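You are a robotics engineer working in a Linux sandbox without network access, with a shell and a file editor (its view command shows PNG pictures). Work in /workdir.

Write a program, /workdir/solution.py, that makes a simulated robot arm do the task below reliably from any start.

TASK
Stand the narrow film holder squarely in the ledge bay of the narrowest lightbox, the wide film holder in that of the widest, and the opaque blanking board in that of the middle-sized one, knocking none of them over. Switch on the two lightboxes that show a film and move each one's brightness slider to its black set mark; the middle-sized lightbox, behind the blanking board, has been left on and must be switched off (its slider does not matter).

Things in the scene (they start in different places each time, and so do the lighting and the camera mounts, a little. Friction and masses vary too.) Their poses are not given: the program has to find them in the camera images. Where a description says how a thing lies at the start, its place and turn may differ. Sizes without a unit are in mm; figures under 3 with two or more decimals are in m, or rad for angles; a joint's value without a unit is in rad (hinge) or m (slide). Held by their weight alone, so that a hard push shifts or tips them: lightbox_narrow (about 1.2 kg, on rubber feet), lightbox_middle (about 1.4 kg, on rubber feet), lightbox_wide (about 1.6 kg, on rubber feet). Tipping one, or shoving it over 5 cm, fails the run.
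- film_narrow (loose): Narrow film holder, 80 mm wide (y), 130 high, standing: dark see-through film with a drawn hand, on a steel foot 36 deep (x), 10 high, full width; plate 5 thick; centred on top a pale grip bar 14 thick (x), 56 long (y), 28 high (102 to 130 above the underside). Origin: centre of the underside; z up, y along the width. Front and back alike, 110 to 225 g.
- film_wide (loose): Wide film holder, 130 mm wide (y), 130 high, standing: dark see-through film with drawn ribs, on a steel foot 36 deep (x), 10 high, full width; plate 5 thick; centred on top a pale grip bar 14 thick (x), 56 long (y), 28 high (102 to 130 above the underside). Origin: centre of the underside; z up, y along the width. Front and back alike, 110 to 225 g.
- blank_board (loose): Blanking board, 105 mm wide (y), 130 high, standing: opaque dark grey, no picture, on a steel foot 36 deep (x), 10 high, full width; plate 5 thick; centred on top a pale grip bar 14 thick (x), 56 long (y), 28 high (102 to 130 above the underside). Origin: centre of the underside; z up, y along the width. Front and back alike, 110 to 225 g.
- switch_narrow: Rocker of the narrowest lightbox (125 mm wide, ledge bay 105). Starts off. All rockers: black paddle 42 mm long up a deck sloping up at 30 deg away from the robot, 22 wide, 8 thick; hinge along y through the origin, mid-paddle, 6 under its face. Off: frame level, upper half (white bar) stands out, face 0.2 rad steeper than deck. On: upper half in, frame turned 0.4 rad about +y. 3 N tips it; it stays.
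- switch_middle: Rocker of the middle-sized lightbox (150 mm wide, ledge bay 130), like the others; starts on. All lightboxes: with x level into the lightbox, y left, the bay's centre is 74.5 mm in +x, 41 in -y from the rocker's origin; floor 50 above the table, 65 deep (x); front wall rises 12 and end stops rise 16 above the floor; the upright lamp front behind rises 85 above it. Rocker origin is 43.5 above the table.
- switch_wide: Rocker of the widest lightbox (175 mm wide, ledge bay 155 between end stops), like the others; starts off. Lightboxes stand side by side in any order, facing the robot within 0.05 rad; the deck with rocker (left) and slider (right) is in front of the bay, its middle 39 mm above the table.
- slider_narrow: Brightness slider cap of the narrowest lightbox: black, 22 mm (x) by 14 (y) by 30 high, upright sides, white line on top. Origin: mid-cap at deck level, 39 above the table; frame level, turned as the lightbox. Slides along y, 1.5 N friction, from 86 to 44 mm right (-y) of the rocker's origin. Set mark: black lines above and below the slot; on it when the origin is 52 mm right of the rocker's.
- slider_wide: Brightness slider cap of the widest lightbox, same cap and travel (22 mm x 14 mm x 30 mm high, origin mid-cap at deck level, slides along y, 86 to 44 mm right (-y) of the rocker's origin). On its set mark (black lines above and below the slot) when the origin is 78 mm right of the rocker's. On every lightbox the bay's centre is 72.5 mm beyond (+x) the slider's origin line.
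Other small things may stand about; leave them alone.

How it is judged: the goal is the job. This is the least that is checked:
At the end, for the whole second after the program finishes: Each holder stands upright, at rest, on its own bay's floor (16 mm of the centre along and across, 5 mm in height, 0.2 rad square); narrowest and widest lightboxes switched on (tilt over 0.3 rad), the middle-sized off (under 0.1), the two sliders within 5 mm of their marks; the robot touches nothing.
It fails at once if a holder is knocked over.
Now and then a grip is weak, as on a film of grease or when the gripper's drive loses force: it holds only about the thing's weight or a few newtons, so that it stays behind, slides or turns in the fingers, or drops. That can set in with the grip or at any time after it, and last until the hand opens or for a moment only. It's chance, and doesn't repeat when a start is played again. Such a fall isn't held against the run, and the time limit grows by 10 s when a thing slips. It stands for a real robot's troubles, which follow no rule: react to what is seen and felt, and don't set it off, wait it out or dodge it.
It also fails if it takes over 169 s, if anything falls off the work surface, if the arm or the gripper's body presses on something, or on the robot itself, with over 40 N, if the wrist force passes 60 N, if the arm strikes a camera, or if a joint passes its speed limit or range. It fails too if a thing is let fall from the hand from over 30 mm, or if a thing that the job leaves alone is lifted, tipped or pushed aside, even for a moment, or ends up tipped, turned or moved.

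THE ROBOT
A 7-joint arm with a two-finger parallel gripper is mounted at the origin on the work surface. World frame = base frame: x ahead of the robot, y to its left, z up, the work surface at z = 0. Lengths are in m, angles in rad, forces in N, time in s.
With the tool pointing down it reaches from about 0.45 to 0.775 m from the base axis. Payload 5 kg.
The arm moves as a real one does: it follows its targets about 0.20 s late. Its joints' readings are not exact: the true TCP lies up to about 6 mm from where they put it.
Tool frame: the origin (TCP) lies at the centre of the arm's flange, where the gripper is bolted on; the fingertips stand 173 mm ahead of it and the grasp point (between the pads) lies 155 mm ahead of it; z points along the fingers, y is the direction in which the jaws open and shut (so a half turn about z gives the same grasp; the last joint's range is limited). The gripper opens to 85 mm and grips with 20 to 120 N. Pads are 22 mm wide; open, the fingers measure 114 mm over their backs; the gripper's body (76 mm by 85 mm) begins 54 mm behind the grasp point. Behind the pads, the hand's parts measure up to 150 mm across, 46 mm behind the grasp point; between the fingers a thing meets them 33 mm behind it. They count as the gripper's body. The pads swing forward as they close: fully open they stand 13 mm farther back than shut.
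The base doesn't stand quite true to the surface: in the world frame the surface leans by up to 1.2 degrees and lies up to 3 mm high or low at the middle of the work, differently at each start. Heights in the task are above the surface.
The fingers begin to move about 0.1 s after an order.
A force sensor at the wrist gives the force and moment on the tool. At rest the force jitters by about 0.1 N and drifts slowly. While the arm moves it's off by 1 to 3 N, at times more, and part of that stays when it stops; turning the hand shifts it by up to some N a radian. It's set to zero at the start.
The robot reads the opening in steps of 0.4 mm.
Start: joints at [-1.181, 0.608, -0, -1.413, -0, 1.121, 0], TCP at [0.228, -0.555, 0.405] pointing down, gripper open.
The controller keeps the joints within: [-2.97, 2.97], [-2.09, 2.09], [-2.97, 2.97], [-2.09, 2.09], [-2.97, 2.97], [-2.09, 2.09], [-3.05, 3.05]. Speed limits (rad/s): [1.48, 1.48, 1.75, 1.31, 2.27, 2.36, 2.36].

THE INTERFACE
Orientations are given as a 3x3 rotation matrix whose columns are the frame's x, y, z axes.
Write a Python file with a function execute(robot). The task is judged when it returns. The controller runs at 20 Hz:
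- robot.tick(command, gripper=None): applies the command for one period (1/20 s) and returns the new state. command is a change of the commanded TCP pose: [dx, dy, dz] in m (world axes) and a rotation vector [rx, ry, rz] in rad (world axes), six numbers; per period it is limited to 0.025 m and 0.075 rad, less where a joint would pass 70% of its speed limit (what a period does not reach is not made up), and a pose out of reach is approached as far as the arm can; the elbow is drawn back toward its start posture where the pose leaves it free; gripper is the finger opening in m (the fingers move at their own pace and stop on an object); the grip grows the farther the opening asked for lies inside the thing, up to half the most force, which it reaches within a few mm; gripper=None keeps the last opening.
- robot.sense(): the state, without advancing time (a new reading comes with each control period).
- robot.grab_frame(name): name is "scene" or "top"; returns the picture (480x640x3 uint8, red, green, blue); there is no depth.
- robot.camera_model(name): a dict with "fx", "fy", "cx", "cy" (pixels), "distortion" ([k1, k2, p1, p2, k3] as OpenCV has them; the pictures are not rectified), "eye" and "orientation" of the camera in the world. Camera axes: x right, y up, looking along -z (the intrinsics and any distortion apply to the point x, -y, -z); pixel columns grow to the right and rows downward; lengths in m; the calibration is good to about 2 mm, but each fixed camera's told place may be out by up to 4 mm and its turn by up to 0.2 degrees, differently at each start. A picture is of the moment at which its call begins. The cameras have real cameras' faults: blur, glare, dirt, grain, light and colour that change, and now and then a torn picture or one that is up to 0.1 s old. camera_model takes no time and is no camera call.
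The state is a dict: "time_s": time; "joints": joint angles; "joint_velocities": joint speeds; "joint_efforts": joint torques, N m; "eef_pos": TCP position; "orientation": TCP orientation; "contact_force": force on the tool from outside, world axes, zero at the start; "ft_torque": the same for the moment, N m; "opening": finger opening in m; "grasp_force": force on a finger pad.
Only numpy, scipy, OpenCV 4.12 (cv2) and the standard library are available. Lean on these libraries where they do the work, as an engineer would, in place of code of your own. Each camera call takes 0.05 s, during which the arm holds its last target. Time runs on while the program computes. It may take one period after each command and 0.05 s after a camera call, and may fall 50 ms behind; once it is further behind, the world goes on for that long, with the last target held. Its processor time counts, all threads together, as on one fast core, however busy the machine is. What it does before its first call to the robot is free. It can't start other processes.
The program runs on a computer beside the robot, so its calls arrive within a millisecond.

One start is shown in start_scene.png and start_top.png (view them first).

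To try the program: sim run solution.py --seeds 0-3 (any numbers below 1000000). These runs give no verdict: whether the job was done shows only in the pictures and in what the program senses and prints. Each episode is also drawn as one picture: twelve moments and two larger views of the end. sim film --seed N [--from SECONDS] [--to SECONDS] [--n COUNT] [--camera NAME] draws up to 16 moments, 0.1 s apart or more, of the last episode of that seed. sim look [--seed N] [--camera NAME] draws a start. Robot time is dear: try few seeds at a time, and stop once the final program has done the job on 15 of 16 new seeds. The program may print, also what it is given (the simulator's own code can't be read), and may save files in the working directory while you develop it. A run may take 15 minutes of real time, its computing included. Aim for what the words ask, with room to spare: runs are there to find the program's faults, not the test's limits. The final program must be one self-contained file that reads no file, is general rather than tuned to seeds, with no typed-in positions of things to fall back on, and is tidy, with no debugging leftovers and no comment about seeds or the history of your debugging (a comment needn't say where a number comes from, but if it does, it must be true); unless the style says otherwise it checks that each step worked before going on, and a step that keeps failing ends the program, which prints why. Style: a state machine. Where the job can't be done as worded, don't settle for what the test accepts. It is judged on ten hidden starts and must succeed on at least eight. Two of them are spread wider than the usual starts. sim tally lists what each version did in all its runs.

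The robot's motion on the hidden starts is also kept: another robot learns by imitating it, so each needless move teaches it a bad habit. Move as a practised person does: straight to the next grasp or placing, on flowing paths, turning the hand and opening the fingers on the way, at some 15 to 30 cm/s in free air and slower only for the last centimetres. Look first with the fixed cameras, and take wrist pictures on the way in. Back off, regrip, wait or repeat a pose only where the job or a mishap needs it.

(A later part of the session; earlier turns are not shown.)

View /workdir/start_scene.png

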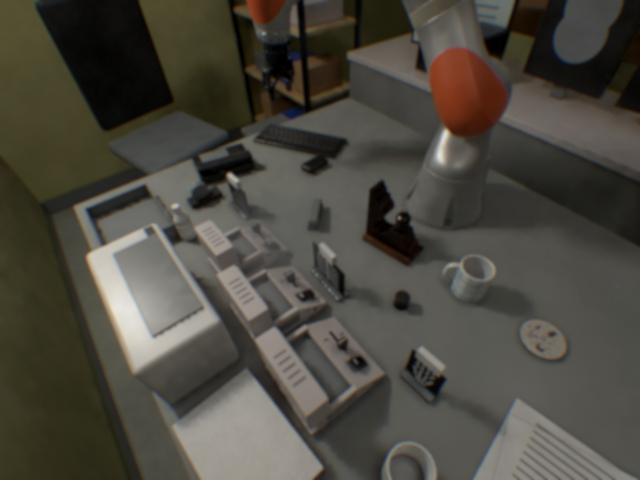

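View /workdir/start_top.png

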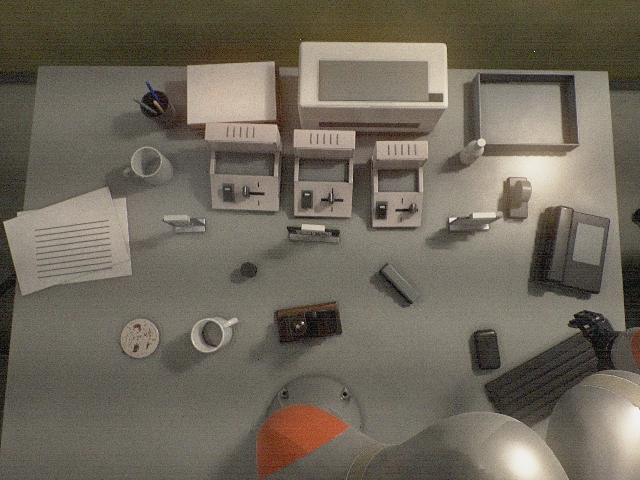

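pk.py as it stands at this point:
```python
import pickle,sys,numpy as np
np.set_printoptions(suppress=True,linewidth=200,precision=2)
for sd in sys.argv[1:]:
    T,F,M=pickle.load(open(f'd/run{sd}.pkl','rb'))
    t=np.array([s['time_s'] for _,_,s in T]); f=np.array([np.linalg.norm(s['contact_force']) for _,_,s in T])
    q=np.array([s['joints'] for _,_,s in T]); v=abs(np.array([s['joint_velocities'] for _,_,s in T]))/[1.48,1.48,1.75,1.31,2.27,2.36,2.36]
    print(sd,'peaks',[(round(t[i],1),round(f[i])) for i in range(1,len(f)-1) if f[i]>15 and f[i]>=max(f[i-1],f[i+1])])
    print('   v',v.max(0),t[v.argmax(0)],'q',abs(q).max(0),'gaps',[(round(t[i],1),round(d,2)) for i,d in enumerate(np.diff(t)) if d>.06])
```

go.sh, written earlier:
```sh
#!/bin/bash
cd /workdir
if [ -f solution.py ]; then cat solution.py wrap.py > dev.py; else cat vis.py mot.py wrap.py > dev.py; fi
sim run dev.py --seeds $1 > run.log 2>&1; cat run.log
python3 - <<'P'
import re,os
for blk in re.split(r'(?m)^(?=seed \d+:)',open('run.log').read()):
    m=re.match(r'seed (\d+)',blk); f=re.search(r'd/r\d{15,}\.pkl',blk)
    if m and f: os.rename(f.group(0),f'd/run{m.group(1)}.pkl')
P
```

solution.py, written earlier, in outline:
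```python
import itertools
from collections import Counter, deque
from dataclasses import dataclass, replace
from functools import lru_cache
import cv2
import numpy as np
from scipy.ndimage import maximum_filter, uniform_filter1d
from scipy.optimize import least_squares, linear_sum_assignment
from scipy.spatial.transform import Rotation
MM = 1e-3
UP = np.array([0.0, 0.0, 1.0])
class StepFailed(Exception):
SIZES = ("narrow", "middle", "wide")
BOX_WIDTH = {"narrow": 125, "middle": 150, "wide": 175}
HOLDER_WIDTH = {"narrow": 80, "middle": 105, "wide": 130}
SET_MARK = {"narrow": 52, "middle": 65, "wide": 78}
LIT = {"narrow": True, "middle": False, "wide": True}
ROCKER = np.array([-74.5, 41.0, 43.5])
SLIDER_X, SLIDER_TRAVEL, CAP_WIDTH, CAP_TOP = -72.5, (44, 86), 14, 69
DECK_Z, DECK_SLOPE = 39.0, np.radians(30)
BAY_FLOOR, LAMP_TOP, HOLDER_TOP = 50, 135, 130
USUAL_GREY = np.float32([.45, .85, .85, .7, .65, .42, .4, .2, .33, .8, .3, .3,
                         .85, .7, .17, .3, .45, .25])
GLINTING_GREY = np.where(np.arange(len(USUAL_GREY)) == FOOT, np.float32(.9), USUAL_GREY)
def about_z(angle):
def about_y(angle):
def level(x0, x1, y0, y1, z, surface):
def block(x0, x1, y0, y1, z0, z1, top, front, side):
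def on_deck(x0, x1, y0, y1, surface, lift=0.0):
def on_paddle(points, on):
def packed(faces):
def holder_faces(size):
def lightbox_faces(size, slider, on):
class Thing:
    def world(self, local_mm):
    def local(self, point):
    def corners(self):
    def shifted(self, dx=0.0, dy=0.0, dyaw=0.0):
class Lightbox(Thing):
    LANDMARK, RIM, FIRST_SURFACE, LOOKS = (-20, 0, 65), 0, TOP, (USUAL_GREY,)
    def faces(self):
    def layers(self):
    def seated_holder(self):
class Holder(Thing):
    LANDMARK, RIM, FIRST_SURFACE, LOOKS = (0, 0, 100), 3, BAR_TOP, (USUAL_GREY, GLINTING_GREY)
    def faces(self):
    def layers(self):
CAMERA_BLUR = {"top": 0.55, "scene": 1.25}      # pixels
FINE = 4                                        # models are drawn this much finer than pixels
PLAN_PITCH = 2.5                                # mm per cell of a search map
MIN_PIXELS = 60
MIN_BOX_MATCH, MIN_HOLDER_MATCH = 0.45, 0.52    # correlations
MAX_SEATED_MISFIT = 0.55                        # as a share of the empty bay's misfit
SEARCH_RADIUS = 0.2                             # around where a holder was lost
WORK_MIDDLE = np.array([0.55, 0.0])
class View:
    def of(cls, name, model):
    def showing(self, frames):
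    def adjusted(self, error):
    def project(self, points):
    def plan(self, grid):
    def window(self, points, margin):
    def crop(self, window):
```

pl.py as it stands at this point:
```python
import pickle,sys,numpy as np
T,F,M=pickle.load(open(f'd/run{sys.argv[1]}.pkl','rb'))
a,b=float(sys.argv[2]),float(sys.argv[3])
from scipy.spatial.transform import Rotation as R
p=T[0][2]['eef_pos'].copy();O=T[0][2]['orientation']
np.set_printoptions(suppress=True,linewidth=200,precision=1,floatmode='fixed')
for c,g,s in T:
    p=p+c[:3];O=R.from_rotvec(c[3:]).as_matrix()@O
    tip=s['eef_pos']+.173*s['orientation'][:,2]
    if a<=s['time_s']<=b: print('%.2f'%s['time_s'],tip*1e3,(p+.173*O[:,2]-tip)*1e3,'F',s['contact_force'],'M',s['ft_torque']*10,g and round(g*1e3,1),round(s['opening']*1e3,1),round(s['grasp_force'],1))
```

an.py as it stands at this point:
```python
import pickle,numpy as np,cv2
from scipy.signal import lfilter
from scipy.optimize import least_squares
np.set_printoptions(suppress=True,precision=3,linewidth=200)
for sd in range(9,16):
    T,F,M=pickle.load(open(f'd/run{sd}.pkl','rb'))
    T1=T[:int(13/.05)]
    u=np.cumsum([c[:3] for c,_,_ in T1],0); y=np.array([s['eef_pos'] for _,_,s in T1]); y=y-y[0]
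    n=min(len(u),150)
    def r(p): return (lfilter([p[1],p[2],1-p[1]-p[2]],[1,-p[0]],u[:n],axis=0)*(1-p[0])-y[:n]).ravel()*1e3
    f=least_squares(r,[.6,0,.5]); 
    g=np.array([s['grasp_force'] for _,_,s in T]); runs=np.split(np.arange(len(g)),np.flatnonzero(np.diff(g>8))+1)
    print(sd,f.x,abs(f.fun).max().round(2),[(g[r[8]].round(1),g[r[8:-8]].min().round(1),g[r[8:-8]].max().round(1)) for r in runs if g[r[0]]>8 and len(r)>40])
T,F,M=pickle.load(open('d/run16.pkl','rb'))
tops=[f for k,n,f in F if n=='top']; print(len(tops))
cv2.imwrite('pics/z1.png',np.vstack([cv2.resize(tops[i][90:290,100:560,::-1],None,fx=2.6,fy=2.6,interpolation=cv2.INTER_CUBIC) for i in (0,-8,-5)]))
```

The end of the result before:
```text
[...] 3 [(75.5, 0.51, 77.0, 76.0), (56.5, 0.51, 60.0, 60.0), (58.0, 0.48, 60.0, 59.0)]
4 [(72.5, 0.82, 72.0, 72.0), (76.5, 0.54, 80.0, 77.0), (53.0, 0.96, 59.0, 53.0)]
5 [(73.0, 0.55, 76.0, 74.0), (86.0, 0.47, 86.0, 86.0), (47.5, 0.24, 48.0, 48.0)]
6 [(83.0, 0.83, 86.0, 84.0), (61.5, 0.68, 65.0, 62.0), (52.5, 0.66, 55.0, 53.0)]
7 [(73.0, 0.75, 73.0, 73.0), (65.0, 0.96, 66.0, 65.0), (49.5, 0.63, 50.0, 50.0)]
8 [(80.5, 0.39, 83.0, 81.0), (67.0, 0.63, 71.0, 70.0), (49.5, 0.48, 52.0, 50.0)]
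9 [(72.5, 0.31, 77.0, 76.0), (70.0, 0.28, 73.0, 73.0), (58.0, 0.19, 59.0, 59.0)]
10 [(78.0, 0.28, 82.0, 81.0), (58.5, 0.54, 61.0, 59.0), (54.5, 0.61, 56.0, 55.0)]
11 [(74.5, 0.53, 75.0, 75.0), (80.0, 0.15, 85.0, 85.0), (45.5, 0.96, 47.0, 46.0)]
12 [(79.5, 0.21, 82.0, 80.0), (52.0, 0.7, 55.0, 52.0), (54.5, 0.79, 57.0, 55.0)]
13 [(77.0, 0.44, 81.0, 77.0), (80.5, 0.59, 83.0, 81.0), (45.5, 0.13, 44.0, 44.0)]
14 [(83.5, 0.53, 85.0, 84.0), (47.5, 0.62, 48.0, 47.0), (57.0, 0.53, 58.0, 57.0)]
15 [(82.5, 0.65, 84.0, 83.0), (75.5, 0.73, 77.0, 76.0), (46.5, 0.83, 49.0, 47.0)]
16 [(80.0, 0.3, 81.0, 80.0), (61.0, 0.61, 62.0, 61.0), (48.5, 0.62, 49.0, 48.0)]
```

```bash
cd /workdir; ./go.sh 16-23 | grep -v -e drawn -e "s  reach [a-z]*$\|s  switch [a-z]*$\|s  slide [a-z]*$" -e printed -e pkl; python3 pk.py $(seq 16 23) | sed 's/np.float64//g'
```

```text
seed 16: ran (40.47 s, 0.82 s of it while the program computed)
  peaks (forces smoothed over 0.04 s; joint_speed as a share of its limit): {'wrist_N': 32.11, 'joint_speed': 0.58}
     38.9 s  narrow: on, slider at 52.5 mm, holder off centre by -0.0 and 1.2 mm, turned 0.01 rad
     38.9 s  middle: off, slider at 61.0 mm, holder off centre by -0.6 and 2.4 mm, turned 0.00 rad
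     38.9 s  wide: on, slider at 77.0 mm, holder off centre by -2.7 and -0.5 mm, turned 0.00 rad
     38.9 s  the job is done
seed 17: ran (40.38 s, 1.07 s of it while the program computed)
  peaks (forces smoothed over 0.04 s; joint_speed as a share of its limit): {'wrist_N': 23.53, 'joint_speed': 0.59}
     38.8 s  narrow: on, slider at 51.5 mm, holder off centre by -2.9 and 0.6 mm, turned -0.01 rad
     38.8 s  middle: off, slider at 49.5 mm, holder off centre by 1.6 and 1.2 mm, turned 0.01 rad
     38.8 s  wide: on, slider at 75.5 mm, holder off centre by -2.6 and -0.9 mm, turned 0.00 rad
     38.8 s  the job is done
seed 18: ran (41.93 s, 0.82 s of it while the program computed)
  peaks (forces smoothed over 0.04 s; joint_speed as a share of its limit): {'wrist_N': 21.32, 'joint_speed': 0.59}
     40.4 s  narrow: on, slider at 52.5 mm, holder off centre by -3.1 and -0.4 mm, turned -0.01 rad
     40.4 s  middle: off, slider at 63.0 mm, holder off centre by -0.8 and -0.3 mm, turned 0.01 rad
     40.4 s  wide: on, slider at 77.0 mm, holder off centre by -2.6 and 1.7 mm, turned 0.00 rad
     40.4 s  the job is done
seed 19: ran (39.07 s, 0.87 s of it while the program computed)
  peaks (forces smoothed over 0.04 s; joint_speed as a share of its limit): {'wrist_N': 39.35, 'joint_speed': 0.59}
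     37.5 s  narrow: on, slider at 53.0 mm, holder off centre by -2.6 and 0.8 mm, turned -0.01 rad
     37.5 s  middle: off, slider at 63.0 mm, holder off centre by -2.5 and -0.7 mm, turned 0.00 rad
     37.5 s  wide: on, slider at 78.0 mm, holder off centre by 0.2 and 3.5 mm, turned -0.00 rad
     37.5 s  the job is done
seed 20: ran (43.33 s, 0.78 s of it while the program computed)
  peaks (forces smoothed over 0.04 s; joint_speed as a share of its limit): {'wrist_N': 36.68, 'joint_speed': 0.63}
     41.8 s  narrow: on, slider at 53.0 mm, holder off centre by -4.8 and 2.4 mm, turned -0.01 rad
     41.8 s  middle: off, slider at 82.5 mm, holder off centre by -0.2 and -0.1 mm, turned 0.01 rad
     41.8 s  wide: on, slider at 79.0 mm, holder off centre by -2.2 and -11.4 mm, turned 0.01 rad
     41.8 s  the job is done
seed 21: ran (44.96 s, 0.91 s of it while the program computed)
  peaks (forces smoothed over 0.04 s; joint_speed as a share of its limit): {'wrist_N': 21.7, 'joint_speed': 0.59}
     43.4 s  narrow: on, slider at 52.5 mm, holder off centre by 3.3 and 4.1 mm, turned -0.00 rad
     43.4 s  middle: off, slider at 53.0 mm, holder off centre by 0.2 and -2.2 mm, turned 0.01 rad
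     43.4 s  wide: on, slider at 77.5 mm, holder off centre by 1.0 and 2.1 mm, turned -0.00 rad
     43.4 s  the job is done
seed 22: ran (42.53 s, 0.83 s of it while the program computed)
  peaks (forces smoothed over 0.04 s; joint_speed as a share of its limit): {'wrist_N': 27.14, 'joint_speed': 0.59}
     41.0 s  narrow: on, slider at 52.5 mm, holder off centre by -2.2 and 0.6 mm, turned 0.01 rad
     41.0 s  middle: off, slider at 62.0 mm, holder off centre by -0.8 and 1.9 mm, turned -0.01 rad
     41.0 s  wide: on, slider at 79.5 mm, holder off centre by -3.0 and -1.1 mm, turned 0.00 rad
     41.0 s  the job is done
seed 23: ran (40.46 s, 0.91 s of it while the program computed)
  peaks (forces smoothed over 0.04 s; joint_speed as a share of its limit): {'wrist_N': 20.53, 'joint_speed': 0.59}
     38.9 s  narrow: on, slider at 52.5 mm, holder off centre by -4.3 and 0.6 mm, turned 0.01 rad
     38.9 s  middle: off, slider at 53.5 mm, holder off centre by -3.5 and 0.2 mm, turned 0.00 rad
     38.9 s  wide: on, slider at 78.0 mm, holder off centre by -1.5 and 2.5 mm, turned -0.00 rad
     38.9 s  the job is done
8 run
16 peaks [((6.3), 37), ((12.1), 32), ((18.7), 26), ((23.3), 21), ((30.2), 21), ((33.7), 22)]
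   v [0.58 0.37 0.18 0.57 0.15 0.3  0.39] [31.53 21.48 21.48 17.58 21.08 38.23  1.88] q [1.18 0.84 0.3  2.08 0.46 1.12 2.58] gaps [((14.8), (0.1))]
17 peaks [((7.4), 25), ((14.3), 28), ((20.0), 23), ((24.2), 19), ((27.3), 22), ((34.5), 15), ((34.6), 15), ((34.7), 15), ((34.8), 16), ((37.3), 22)]
   v [0.59 0.39 0.17 0.59 0.08 0.29 0.52] [25.34 22.59 25.29 18.84 38.29 38.14 21.89] q [1.18 0.95 0.35 2.01 0.11 1.16 2.38] gaps [((10.8), (0.1)), ((17.2), (0.1))]
18 peaks [((7.7), 22), ((10.5), 15), ((14.4), 21), ((25.6), 18), ((28.7), 22), ((38.9), 23)]
   v [0.59 0.36 0.17 0.58 0.09 0.3  0.5 ] [33.28 23.58 33.28 19.68 39.83 39.73 22.93] q [1.18 0.92 0.31 2.03 0.1  1.2  2.49] gaps []
19 peaks [((6.4), 41), ((12.0), 29), ((22.5), 20), ((28.8), 21), ((32.5), 22), ((32.6), 22), ((35.8), 20)]
   v [0.49 0.34 0.13 0.59 0.12 0.31 0.41] [33.44 36.34 33.39 10.94 20.34 36.79 16.74] q [1.18 0.95 0.21 2.06 0.39 1.18 2.75] gaps [((9.4), (0.1)), ((15.2), (0.1))]
20 peaks [((7.8), 39), ((13.1), 21), ((21.4), 28), ((25.8), 19), ((29.3), 22), ((40.3), 23)]
   v [0.63 0.37 0.2  0.59 0.12 0.28 0.5 ] [34.34 23.99 34.39 12.04 41.24 41.09 23.34] q [1.18 0.87 0.31 2.08 0.12 1.17 2.22] gaps [((16.5), (0.1))]
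21 peaks [((8.8), 19), ((14.5), 20), ((23.0), 21), ((30.7), 23), ((34.1), 19), ((41.9), 22)]
   v [0.53 0.33 0.17 0.59 0.08 0.37 0.56] [39.02 42.42 24.77 10.22 42.92 42.87 24.82] q [1.18 0.94 0.33 1.96 0.09 1.17 2.64] gaps [((18.4), (0.1))]
22 peaks [((7.0), 23), ((13.8), 32), ((20.4), 22), ((25.2), 20), ((28.7), 21), ((32.0), 18), ((32.0), 18), ((32.2), 17), ((35.6), 24)]
   v [0.53 0.39 0.17 0.59 0.14 0.3  0.35] [26.3  22.9  22.8   5.55 22.35 40.35  2.65] q [1.18 0.9  0.23 2.01 0.45 1.16 2.18] gaps [((9.8), (0.1)), ((17.1), (0.1))]
23 peaks [((7.3), 24), ((12.8), 20), ((24.2), 20), ((31.2), 23), ((37.4), 22)]
   v [0.57 0.35 0.16 0.59 0.08 0.29 0.49] [29.03 22.48 29.03 11.53 38.43 38.28 21.83] q [1.18 0.9  0.32 2.05 0.15 1.12 2.67] gaps [((15.6), (0.1))]
```

```bash
cd /workdir; sed -n '/seed 20:/,/done/p' run.log | cut -c1-60 | head -8; cat > t20.py <<'E'
import pickle,sys
from solution import *
import solution
def overlay(view,things,win):
    im=cv2.cvtColor(np.uint8(np.clip(cv2.resize(view.crop(win),None,fx=4,fy=4,interpolation=cv2.INTER_CUBIC),0,1)*255),cv2.COLOR_GRAY2BGR)
    for th in things:
        lab=view.draw(replace(th,box=None),win)
        e=(lab!=np.roll(lab,1,0))|(lab!=np.roll(lab,1,1))
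        im[e]={'narrow':(0,0,255),'middle':(0,200,0),'wide':(255,100,0)}[th.size]
    return im
T,F,M=pickle.load(open(f'd/run{sys.argv[1]}.pkl','rb'))
V={c:View.of(c,M[c]).showing([f for k,n,f in F if n==c][:3]) for c in('top','scene')}
V,Tb,B,H=survey(V); print(Tb,H,B)
E_=V['top'].showing([f for k,n,f in F if n=='top'][-3:])
w=(100,100,440,190)
cv2.imwrite('pics/z1.png',cv2.resize(np.vstack([overlay(V['top'],H.values(),w),overlay(E_,[holder_in_bay(E_,b) for b in B.values()],w),overlay(E_,[],w)]),None,fx=.75,fy=.75,interpolation=cv2.INTER_AREA))
E
python3 t20.py 20; python3 pl.py 20 15.9 17.4;  python3 pl.py 20 20.2 21.8
```

View /workdir/pics/z1.png

```text
seed 20: ran (43.33 s, 0.78 s of it while the program comput
  peaks (forces smoothed over 0.04 s; joint_speed as a share
  printed:
      0.0 s  reach narrow
      8.0 s  reach wide
     13.4 s  reach middle
     21.7 s  switch middle
     25.8 s  switch wide
[ 0.00031531  0.00316775 -0.01934146] {'middle': Holder(size='middle', pos=array([ 0.35729807,  0.38290094, -0.00770098]), yaw=np.float64(0.22837761131189635), box=None), 'narrow': Holder(size='narrow', pos=array([ 0.40106431, -0.32492438,  0.00612803]), yaw=np.float64(0.026302925413431114), box=None), 'wide': Holder(size='wide', pos=array([ 0.41271126,  0.08276108, -0.00172031]), yaw=np.float64(0.05650953039714464), box=None)} {'narrow': Lightbox(size='narrow', pos=array([ 0.53222455,  0.28909266, -0.00533247]), yaw=np.float64(0.016854374606976814), slider=81.0, on=False), 'middle': Lightbox(size='middle', pos=array([ 0.63580439, -0.23560302,  0.00514402]), yaw=np.float64(0.051927530911830264), slider=83.5, on=True), 'wide': Lightbox(size='wide', pos=array([6.22917487e-01, 2.59020594e-02, 4.53114011e-05]), yaw=np.float64(-0.011190158534491762), slider=44.0, on=False)}
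15.94 [357.8 382.6 121.7] [ -0.5   0.3 -20.3] F [ 0.3  0.7 -0.6] M [ 0.1 -0.1  0.0] None 44.8 0.0
15.99 [357.6 382.7 116.2] [ -0.3   0.2 -19.8] F [ 1.3  0.4 -0.1] M [ 0.1 -0.1 -0.0] None 44.8 0.0
16.04 [357.5 382.9 110.9] [ -0.2   0.0 -19.2] F [ 0.2  0.1 -0.7] M [-0.0  0.1  0.0] None 44.8 0.0
16.09 [357.5 382.9 105.8] [ -0.2  -0.0 -16.7] F [ 0.5  0.9 -1.0] M [ 0.3 -0.2 -0.0] None 44.8 0.0
16.14 [357.4 382.9 101.0] [ -0.1  -0.0 -12.7] F [ 0.6  0.8 -1.4] M [ 0.1 -0.1 -0.2] None 44.8 0.0
16.19 [357.4 382.9  97.0] [-0.0 -0.0 -8.7] F [ 0.7  0.4 -1.5] M [ 0.2 -0.1  0.0] None 44.8 0.0
16.24 [357.3 382.9  93.9] [ 0.0  0.0 -5.6] F [ 0.5  0.5 -1.0] M [-0.0 -0.2  0.0] None 44.8 0.0
16.29 [357.3 382.9  91.9] [ 0.0  0.0 -3.6] F [ 0.5  0.1 -0.5] M [ 0.1 -0.2 -0.2] None 44.8 0.0
16.34 [357.3 382.9  90.5] [ 0.0  0.0 -2.2] F [ 0.4 -0.0 -0.1] M [ 0.0 -0.0  0.1] None 44.8 0.0
16.39 [357.3 382.9  89.7] [ 0.0  0.0 -1.4] F [ 0.7 -0.1 -0.1] M [ 0.1 -0.3  0.0] None 44.8 0.0
16.44 [357.3 382.9  89.2] [ 0.0  0.0 -0.9] F [ 0.5 -0.0 -0.0] M [ 0.1 -0.0 -0.1] None 44.8 0.0
16.49 [357.3 382.9  88.8] [ 0.0  0.0 -0.5] F [ 0.6 -0.0 -0.1] M [ 0.1 -0.1 -0.3] 13.5 44.8 0.0
16.59 [357.3 382.9  88.5] [ 0.0  0.0 -0.2] F [ 0.6 -0.1 -0.1] M [ 0.1 -0.1  0.0] 13.5 39.1 0.0
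16.64 [357.3 382.9  88.4] [ 0.0  0.0 -0.1] F [0.7 0.2 0.1] M [-0.0 -0.1 -0.1] 13.5 31.5 0.0
16.69 [357.3 382.9  88.4] [ 0.0  0.0 -0.1] F [ 0.5  0.2 -0.0] M [ 0.2 -0.2  0.1] 13.5 24.3 0.0
16.74 [357.3 382.9  88.4] [-0.0 -0.0 -0.1] F [0.9 0.4 0.2] M [ 0.4 -0.8 -0.1] 13.5 16.7 0.1
16.79 [357.3 382.9  88.3] [-0.0  0.0 -0.0] F [-4.7 -1.4 -0.9] M [-3.6 14.4 -0.1] 13.5 14.1 17.2
16.84 [357.2 382.9  88.3] [0.1 0.0 1.2] F [ 3.5  1.0 -1.2] M [ 1.4 -5.2  0.2] None 13.7 15.3
16.89 [357.2 382.8  88.4] [0.1 0.1 4.4] F [ 1.5  0.6 -2.2] M [-0.0 -2.5 -0.0] None 13.7 15.4
16.94 [357.2 382.8  89.0] [0.1 0.1 9.4] F [ 0.9  0.1 -2.4] M [-0.1 -0.2 -0.2] None 13.7 15.4
16.99 [357.2 382.8  90.6] [ 0.1  0.1 15.7] F [ 1.1 -0.1 -2.5] M [ 0.4 -0.2 -0.1] None 13.7 15.4
17.04 [357.2 382.8  93.5] [ 0.1  0.1 22.9] F [ 0.7  0.7 -2.4] M [ 0.2 -0.2  0.1] None 13.7 15.4
17.09 [357.2 382.8  98.2] [ 0.1  0.1 30.6] F [ 0.1  0.8 -3.4] M [ 0.0 -0.4  0.0] None 13.7 15.4
17.14 [357.2 382.8 104.8] [ 0.1  0.1 38.0] F [-0.0  0.2 -3.3] M [ 0.2 -0.4 -0.2] None 13.7 15.4
17.19 [357.3 382.9 113.3] [-0.0  0.0 43.1] F [ 0.5  0.1 -2.6] M [ 0.1 -0.2  0.2] None 13.7 15.4
17.24 [357.4 383.0 123.6] [-0.1 -0.1 44.5] F [ 1.9  0.2 -2.4] M [-0.1 -0.1  0.0] None 13.7 15.4
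17.29 [357.6 383.1 134.8] [ 0.1 -1.3 42.7] F [ 0.0 -0.4 -1.0] M [ 0.1 -0.4  0.0] None 13.7 15.4
17.34 [357.8 383.1 146.2] [ 0.9 -4.0 39.3] F [ 1.0 -0.1  0.0] M [ 0.4 -0.3 -0.2] None 13.7 15.4
17.39 [358.0 382.6 157.1] [ 2.1 -7.7 35.2] F [ 0.6  0.2 -0.6] M [ 0.6  0.0 -0.0] None 13.7 15.4
20.24 [ 623.4 -235.0  198.2] [ 12.4  -0.6 -22.8] F [ 2.3  0.6 -0.1] M [-0.1 -0.8 -0.2] None 13.7 15.4
20.29 [ 627.6 -235.3  193.0] [  8.2  -0.3 -23.5] F [ 2.2  0.6 -0.8] M [-0.1 -0.9 -0.1] None 13.7 15.4
20.34 [ 630.5 -235.4  187.1] [  5.3  -0.2 -22.5] F [ 2.1  0.3 -0.6] M [ 0.0 -0.9 -0.2] None 13.7 15.4
20.39 [ 632.5 -235.5  181.0] [  3.4  -0.1 -20.7] F [ 1.1  0.3 -1.8] M [-0.2 -0.8 -0.3] None 13.7 15.4
20.44 [ 633.7 -235.5  175.2] [  2.1  -0.1 -16.9] F [ 0.9  0.3 -1.9] M [-0.0 -0.5  0.1] None 13.7 15.4
20.49 [ 634.5 -235.6  170.1] [  1.4  -0.0 -12.4] F [ 1.9  0.5 -2.5] M [-0.0 -0.4 -0.2] None 13.7 15.4
20.54 [ 634.9 -235.6  166.0] [ 0.9 -0.0 -8.9] F [ 1.6  0.1 -2.5] M [ 0.0 -0.2 -0.1] None 13.7 15.4
20.59 [ 635.2 -235.6  163.0] [ 0.6 -0.0 -6.5] F [ 1.2  0.4 -2.6] M [ 0.1 -0.4  0.1] None 13.7 15.4
20.64 [ 635.4 -235.6  160.8] [ 0.4 -0.0 -4.9] F [ 1.5 -0.3 -2.5] M [-0.1 -0.4 -0.4] None 13.7 15.4
20.69 [ 635.5 -235.6  159.1] [ 0.3 -0.0 -3.9] F [ 1.1 -0.7 -1.9] M [ 0.1 -0.2 -0.2] None 13.7 15.4
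20.74 [ 635.6 -235.6  157.9] [ 0.2 -0.0 -3.3] F [ 1.5  0.1 -1.7] M [ 0.0 -0.2 -0.1] None 13.7 15.4
20.79 [ 635.7 -235.6  156.9] [ 0.1 -0.0 -2.9] F [ 1.7  0.3 -1.7] M [-0.0 -0.2 -0.2] None 13.7 15.4
20.84 [ 635.7 -235.6  156.1] [ 0.1 -0.0 -2.6] F [ 1.0  0.1 -1.4] M [-0.0 -0.4 -0.0] None 13.7 15.4
20.89 [ 635.7 -235.6  155.3] [ 0.1 -0.0 -2.5] F [ 0.7 -0.2 -1.5] M [-0.4 -0.2 -0.2] None 13.7 15.4
20.94 [ 635.7 -235.6  154.6] [ 0.1 -0.0 -2.4] F [ 1.2 -0.1 -1.2] M [-0.1 -0.4 -0.1] None 13.7 15.4
20.99 [ 635.7 -235.6  154.0] [ 0.1 -0.0 -2.3] F [ 1.3 -0.1 -1.4] M [-0.1 -0.3 -0.1] None 13.7 15.4
21.04 [ 635.7 -235.6  153.3] [ 0.1 -0.0 -2.3] F [ 1.3 -0.1 -1.1] M [ 0.1 -0.2  0.1] None 13.7 15.4
21.09 [ 635.8 -235.6  152.7] [ 0.1 -0.0 -2.3] F [ 1.4  0.0 -1.2] M [-0.1 -0.3 -0.0] None 13.7 15.4
21.14 [ 635.8 -235.6  152.1] [ 0.1 -0.0 -2.2] F [ 1.5  0.2 -1.1] M [-0.0 -0.4 -0.4] None 13.7 15.4
21.19 [ 635.8 -235.6  151.5] [ 0.1 -0.0 -2.2] F [ 1.2  0.1 -1.3] M [-0.0 -0.3 -0.0] None 13.7 15.4
21.24 [ 635.8 -235.6  150.9] [ 0.0 -0.0 -2.2] F [ 1.1  0.2 -1.6] M [-0.0 -0.1 -0.2] None 13.7 15.4
21.29 [ 635.8 -235.6  150.3] [ 0.1 -0.0 -2.2] F [ 1.3  0.1 -1.3] M [-0.1 -0.2  0.0] None 13.7 15.4
21.34 [ 635.8 -235.6  149.7] [ 0.1 -0.0 -2.2] F [0.4 1.2 2.0] M [ 0.9  0.4 -0.2] None 13.7 16.0
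21.39 [ 635.9 -235.6  149.4] [-0.1 -0.0 -2.5] F [-1.9  2.4 16.9] M [ 2.5  6.4 -0.2] None 13.7 18.1
21.44 [ 636.0 -235.6  149.3] [-0.1  0.0  1.6] F [-4.2  3.6 27.3] M [ 4.5 11.9 -0.1] None 13.7 19.6
21.49 [ 636.1 -235.6  149.4] [-0.2  0.1  1.5] F [-2.4  2.3 17.6] M [ 1.7  7.9 -0.1] 45.0 13.7 18.2
21.54 [ 636.0 -235.7  149.6] [-0.1  0.1  1.3] F [0.3 0.3 3.7] M [-2.0  1.0 -0.3] 45.0 13.7 16.2
21.59 [ 635.9 -235.6  149.7] [-0.0  0.0  1.2] F [ 1.1  0.2 -0.3] M [-0.2 -0.2  0.2] 45.0 19.8 0.0
21.64 [ 635.9 -235.6  150.0] [0.0 0.0 0.9] F [ 1.0  0.2 -0.2] M [ 0.0 -0.0 -0.0] 45.0 27.0 0.0
21.69 [ 635.9 -235.6  150.3] [0.0 0.0 0.6] F [ 1.1  0.0 -0.0] M [ 0.1 -0.3 -0.1] 45.0 34.6 0.0
21.74 [ 635.9 -235.6  150.5] [0.0 0.0 1.5] F [ 1.3  0.1 -0.2] M [-0.3 -0.3 -0.0] None 42.2 0.0
21.79 [ 635.9 -235.6  150.8] [0.0 0.0 4.6] F [ 1.2  0.0 -0.4] M [-0.1 -0.2 -0.3] None 44.8 0.0
```

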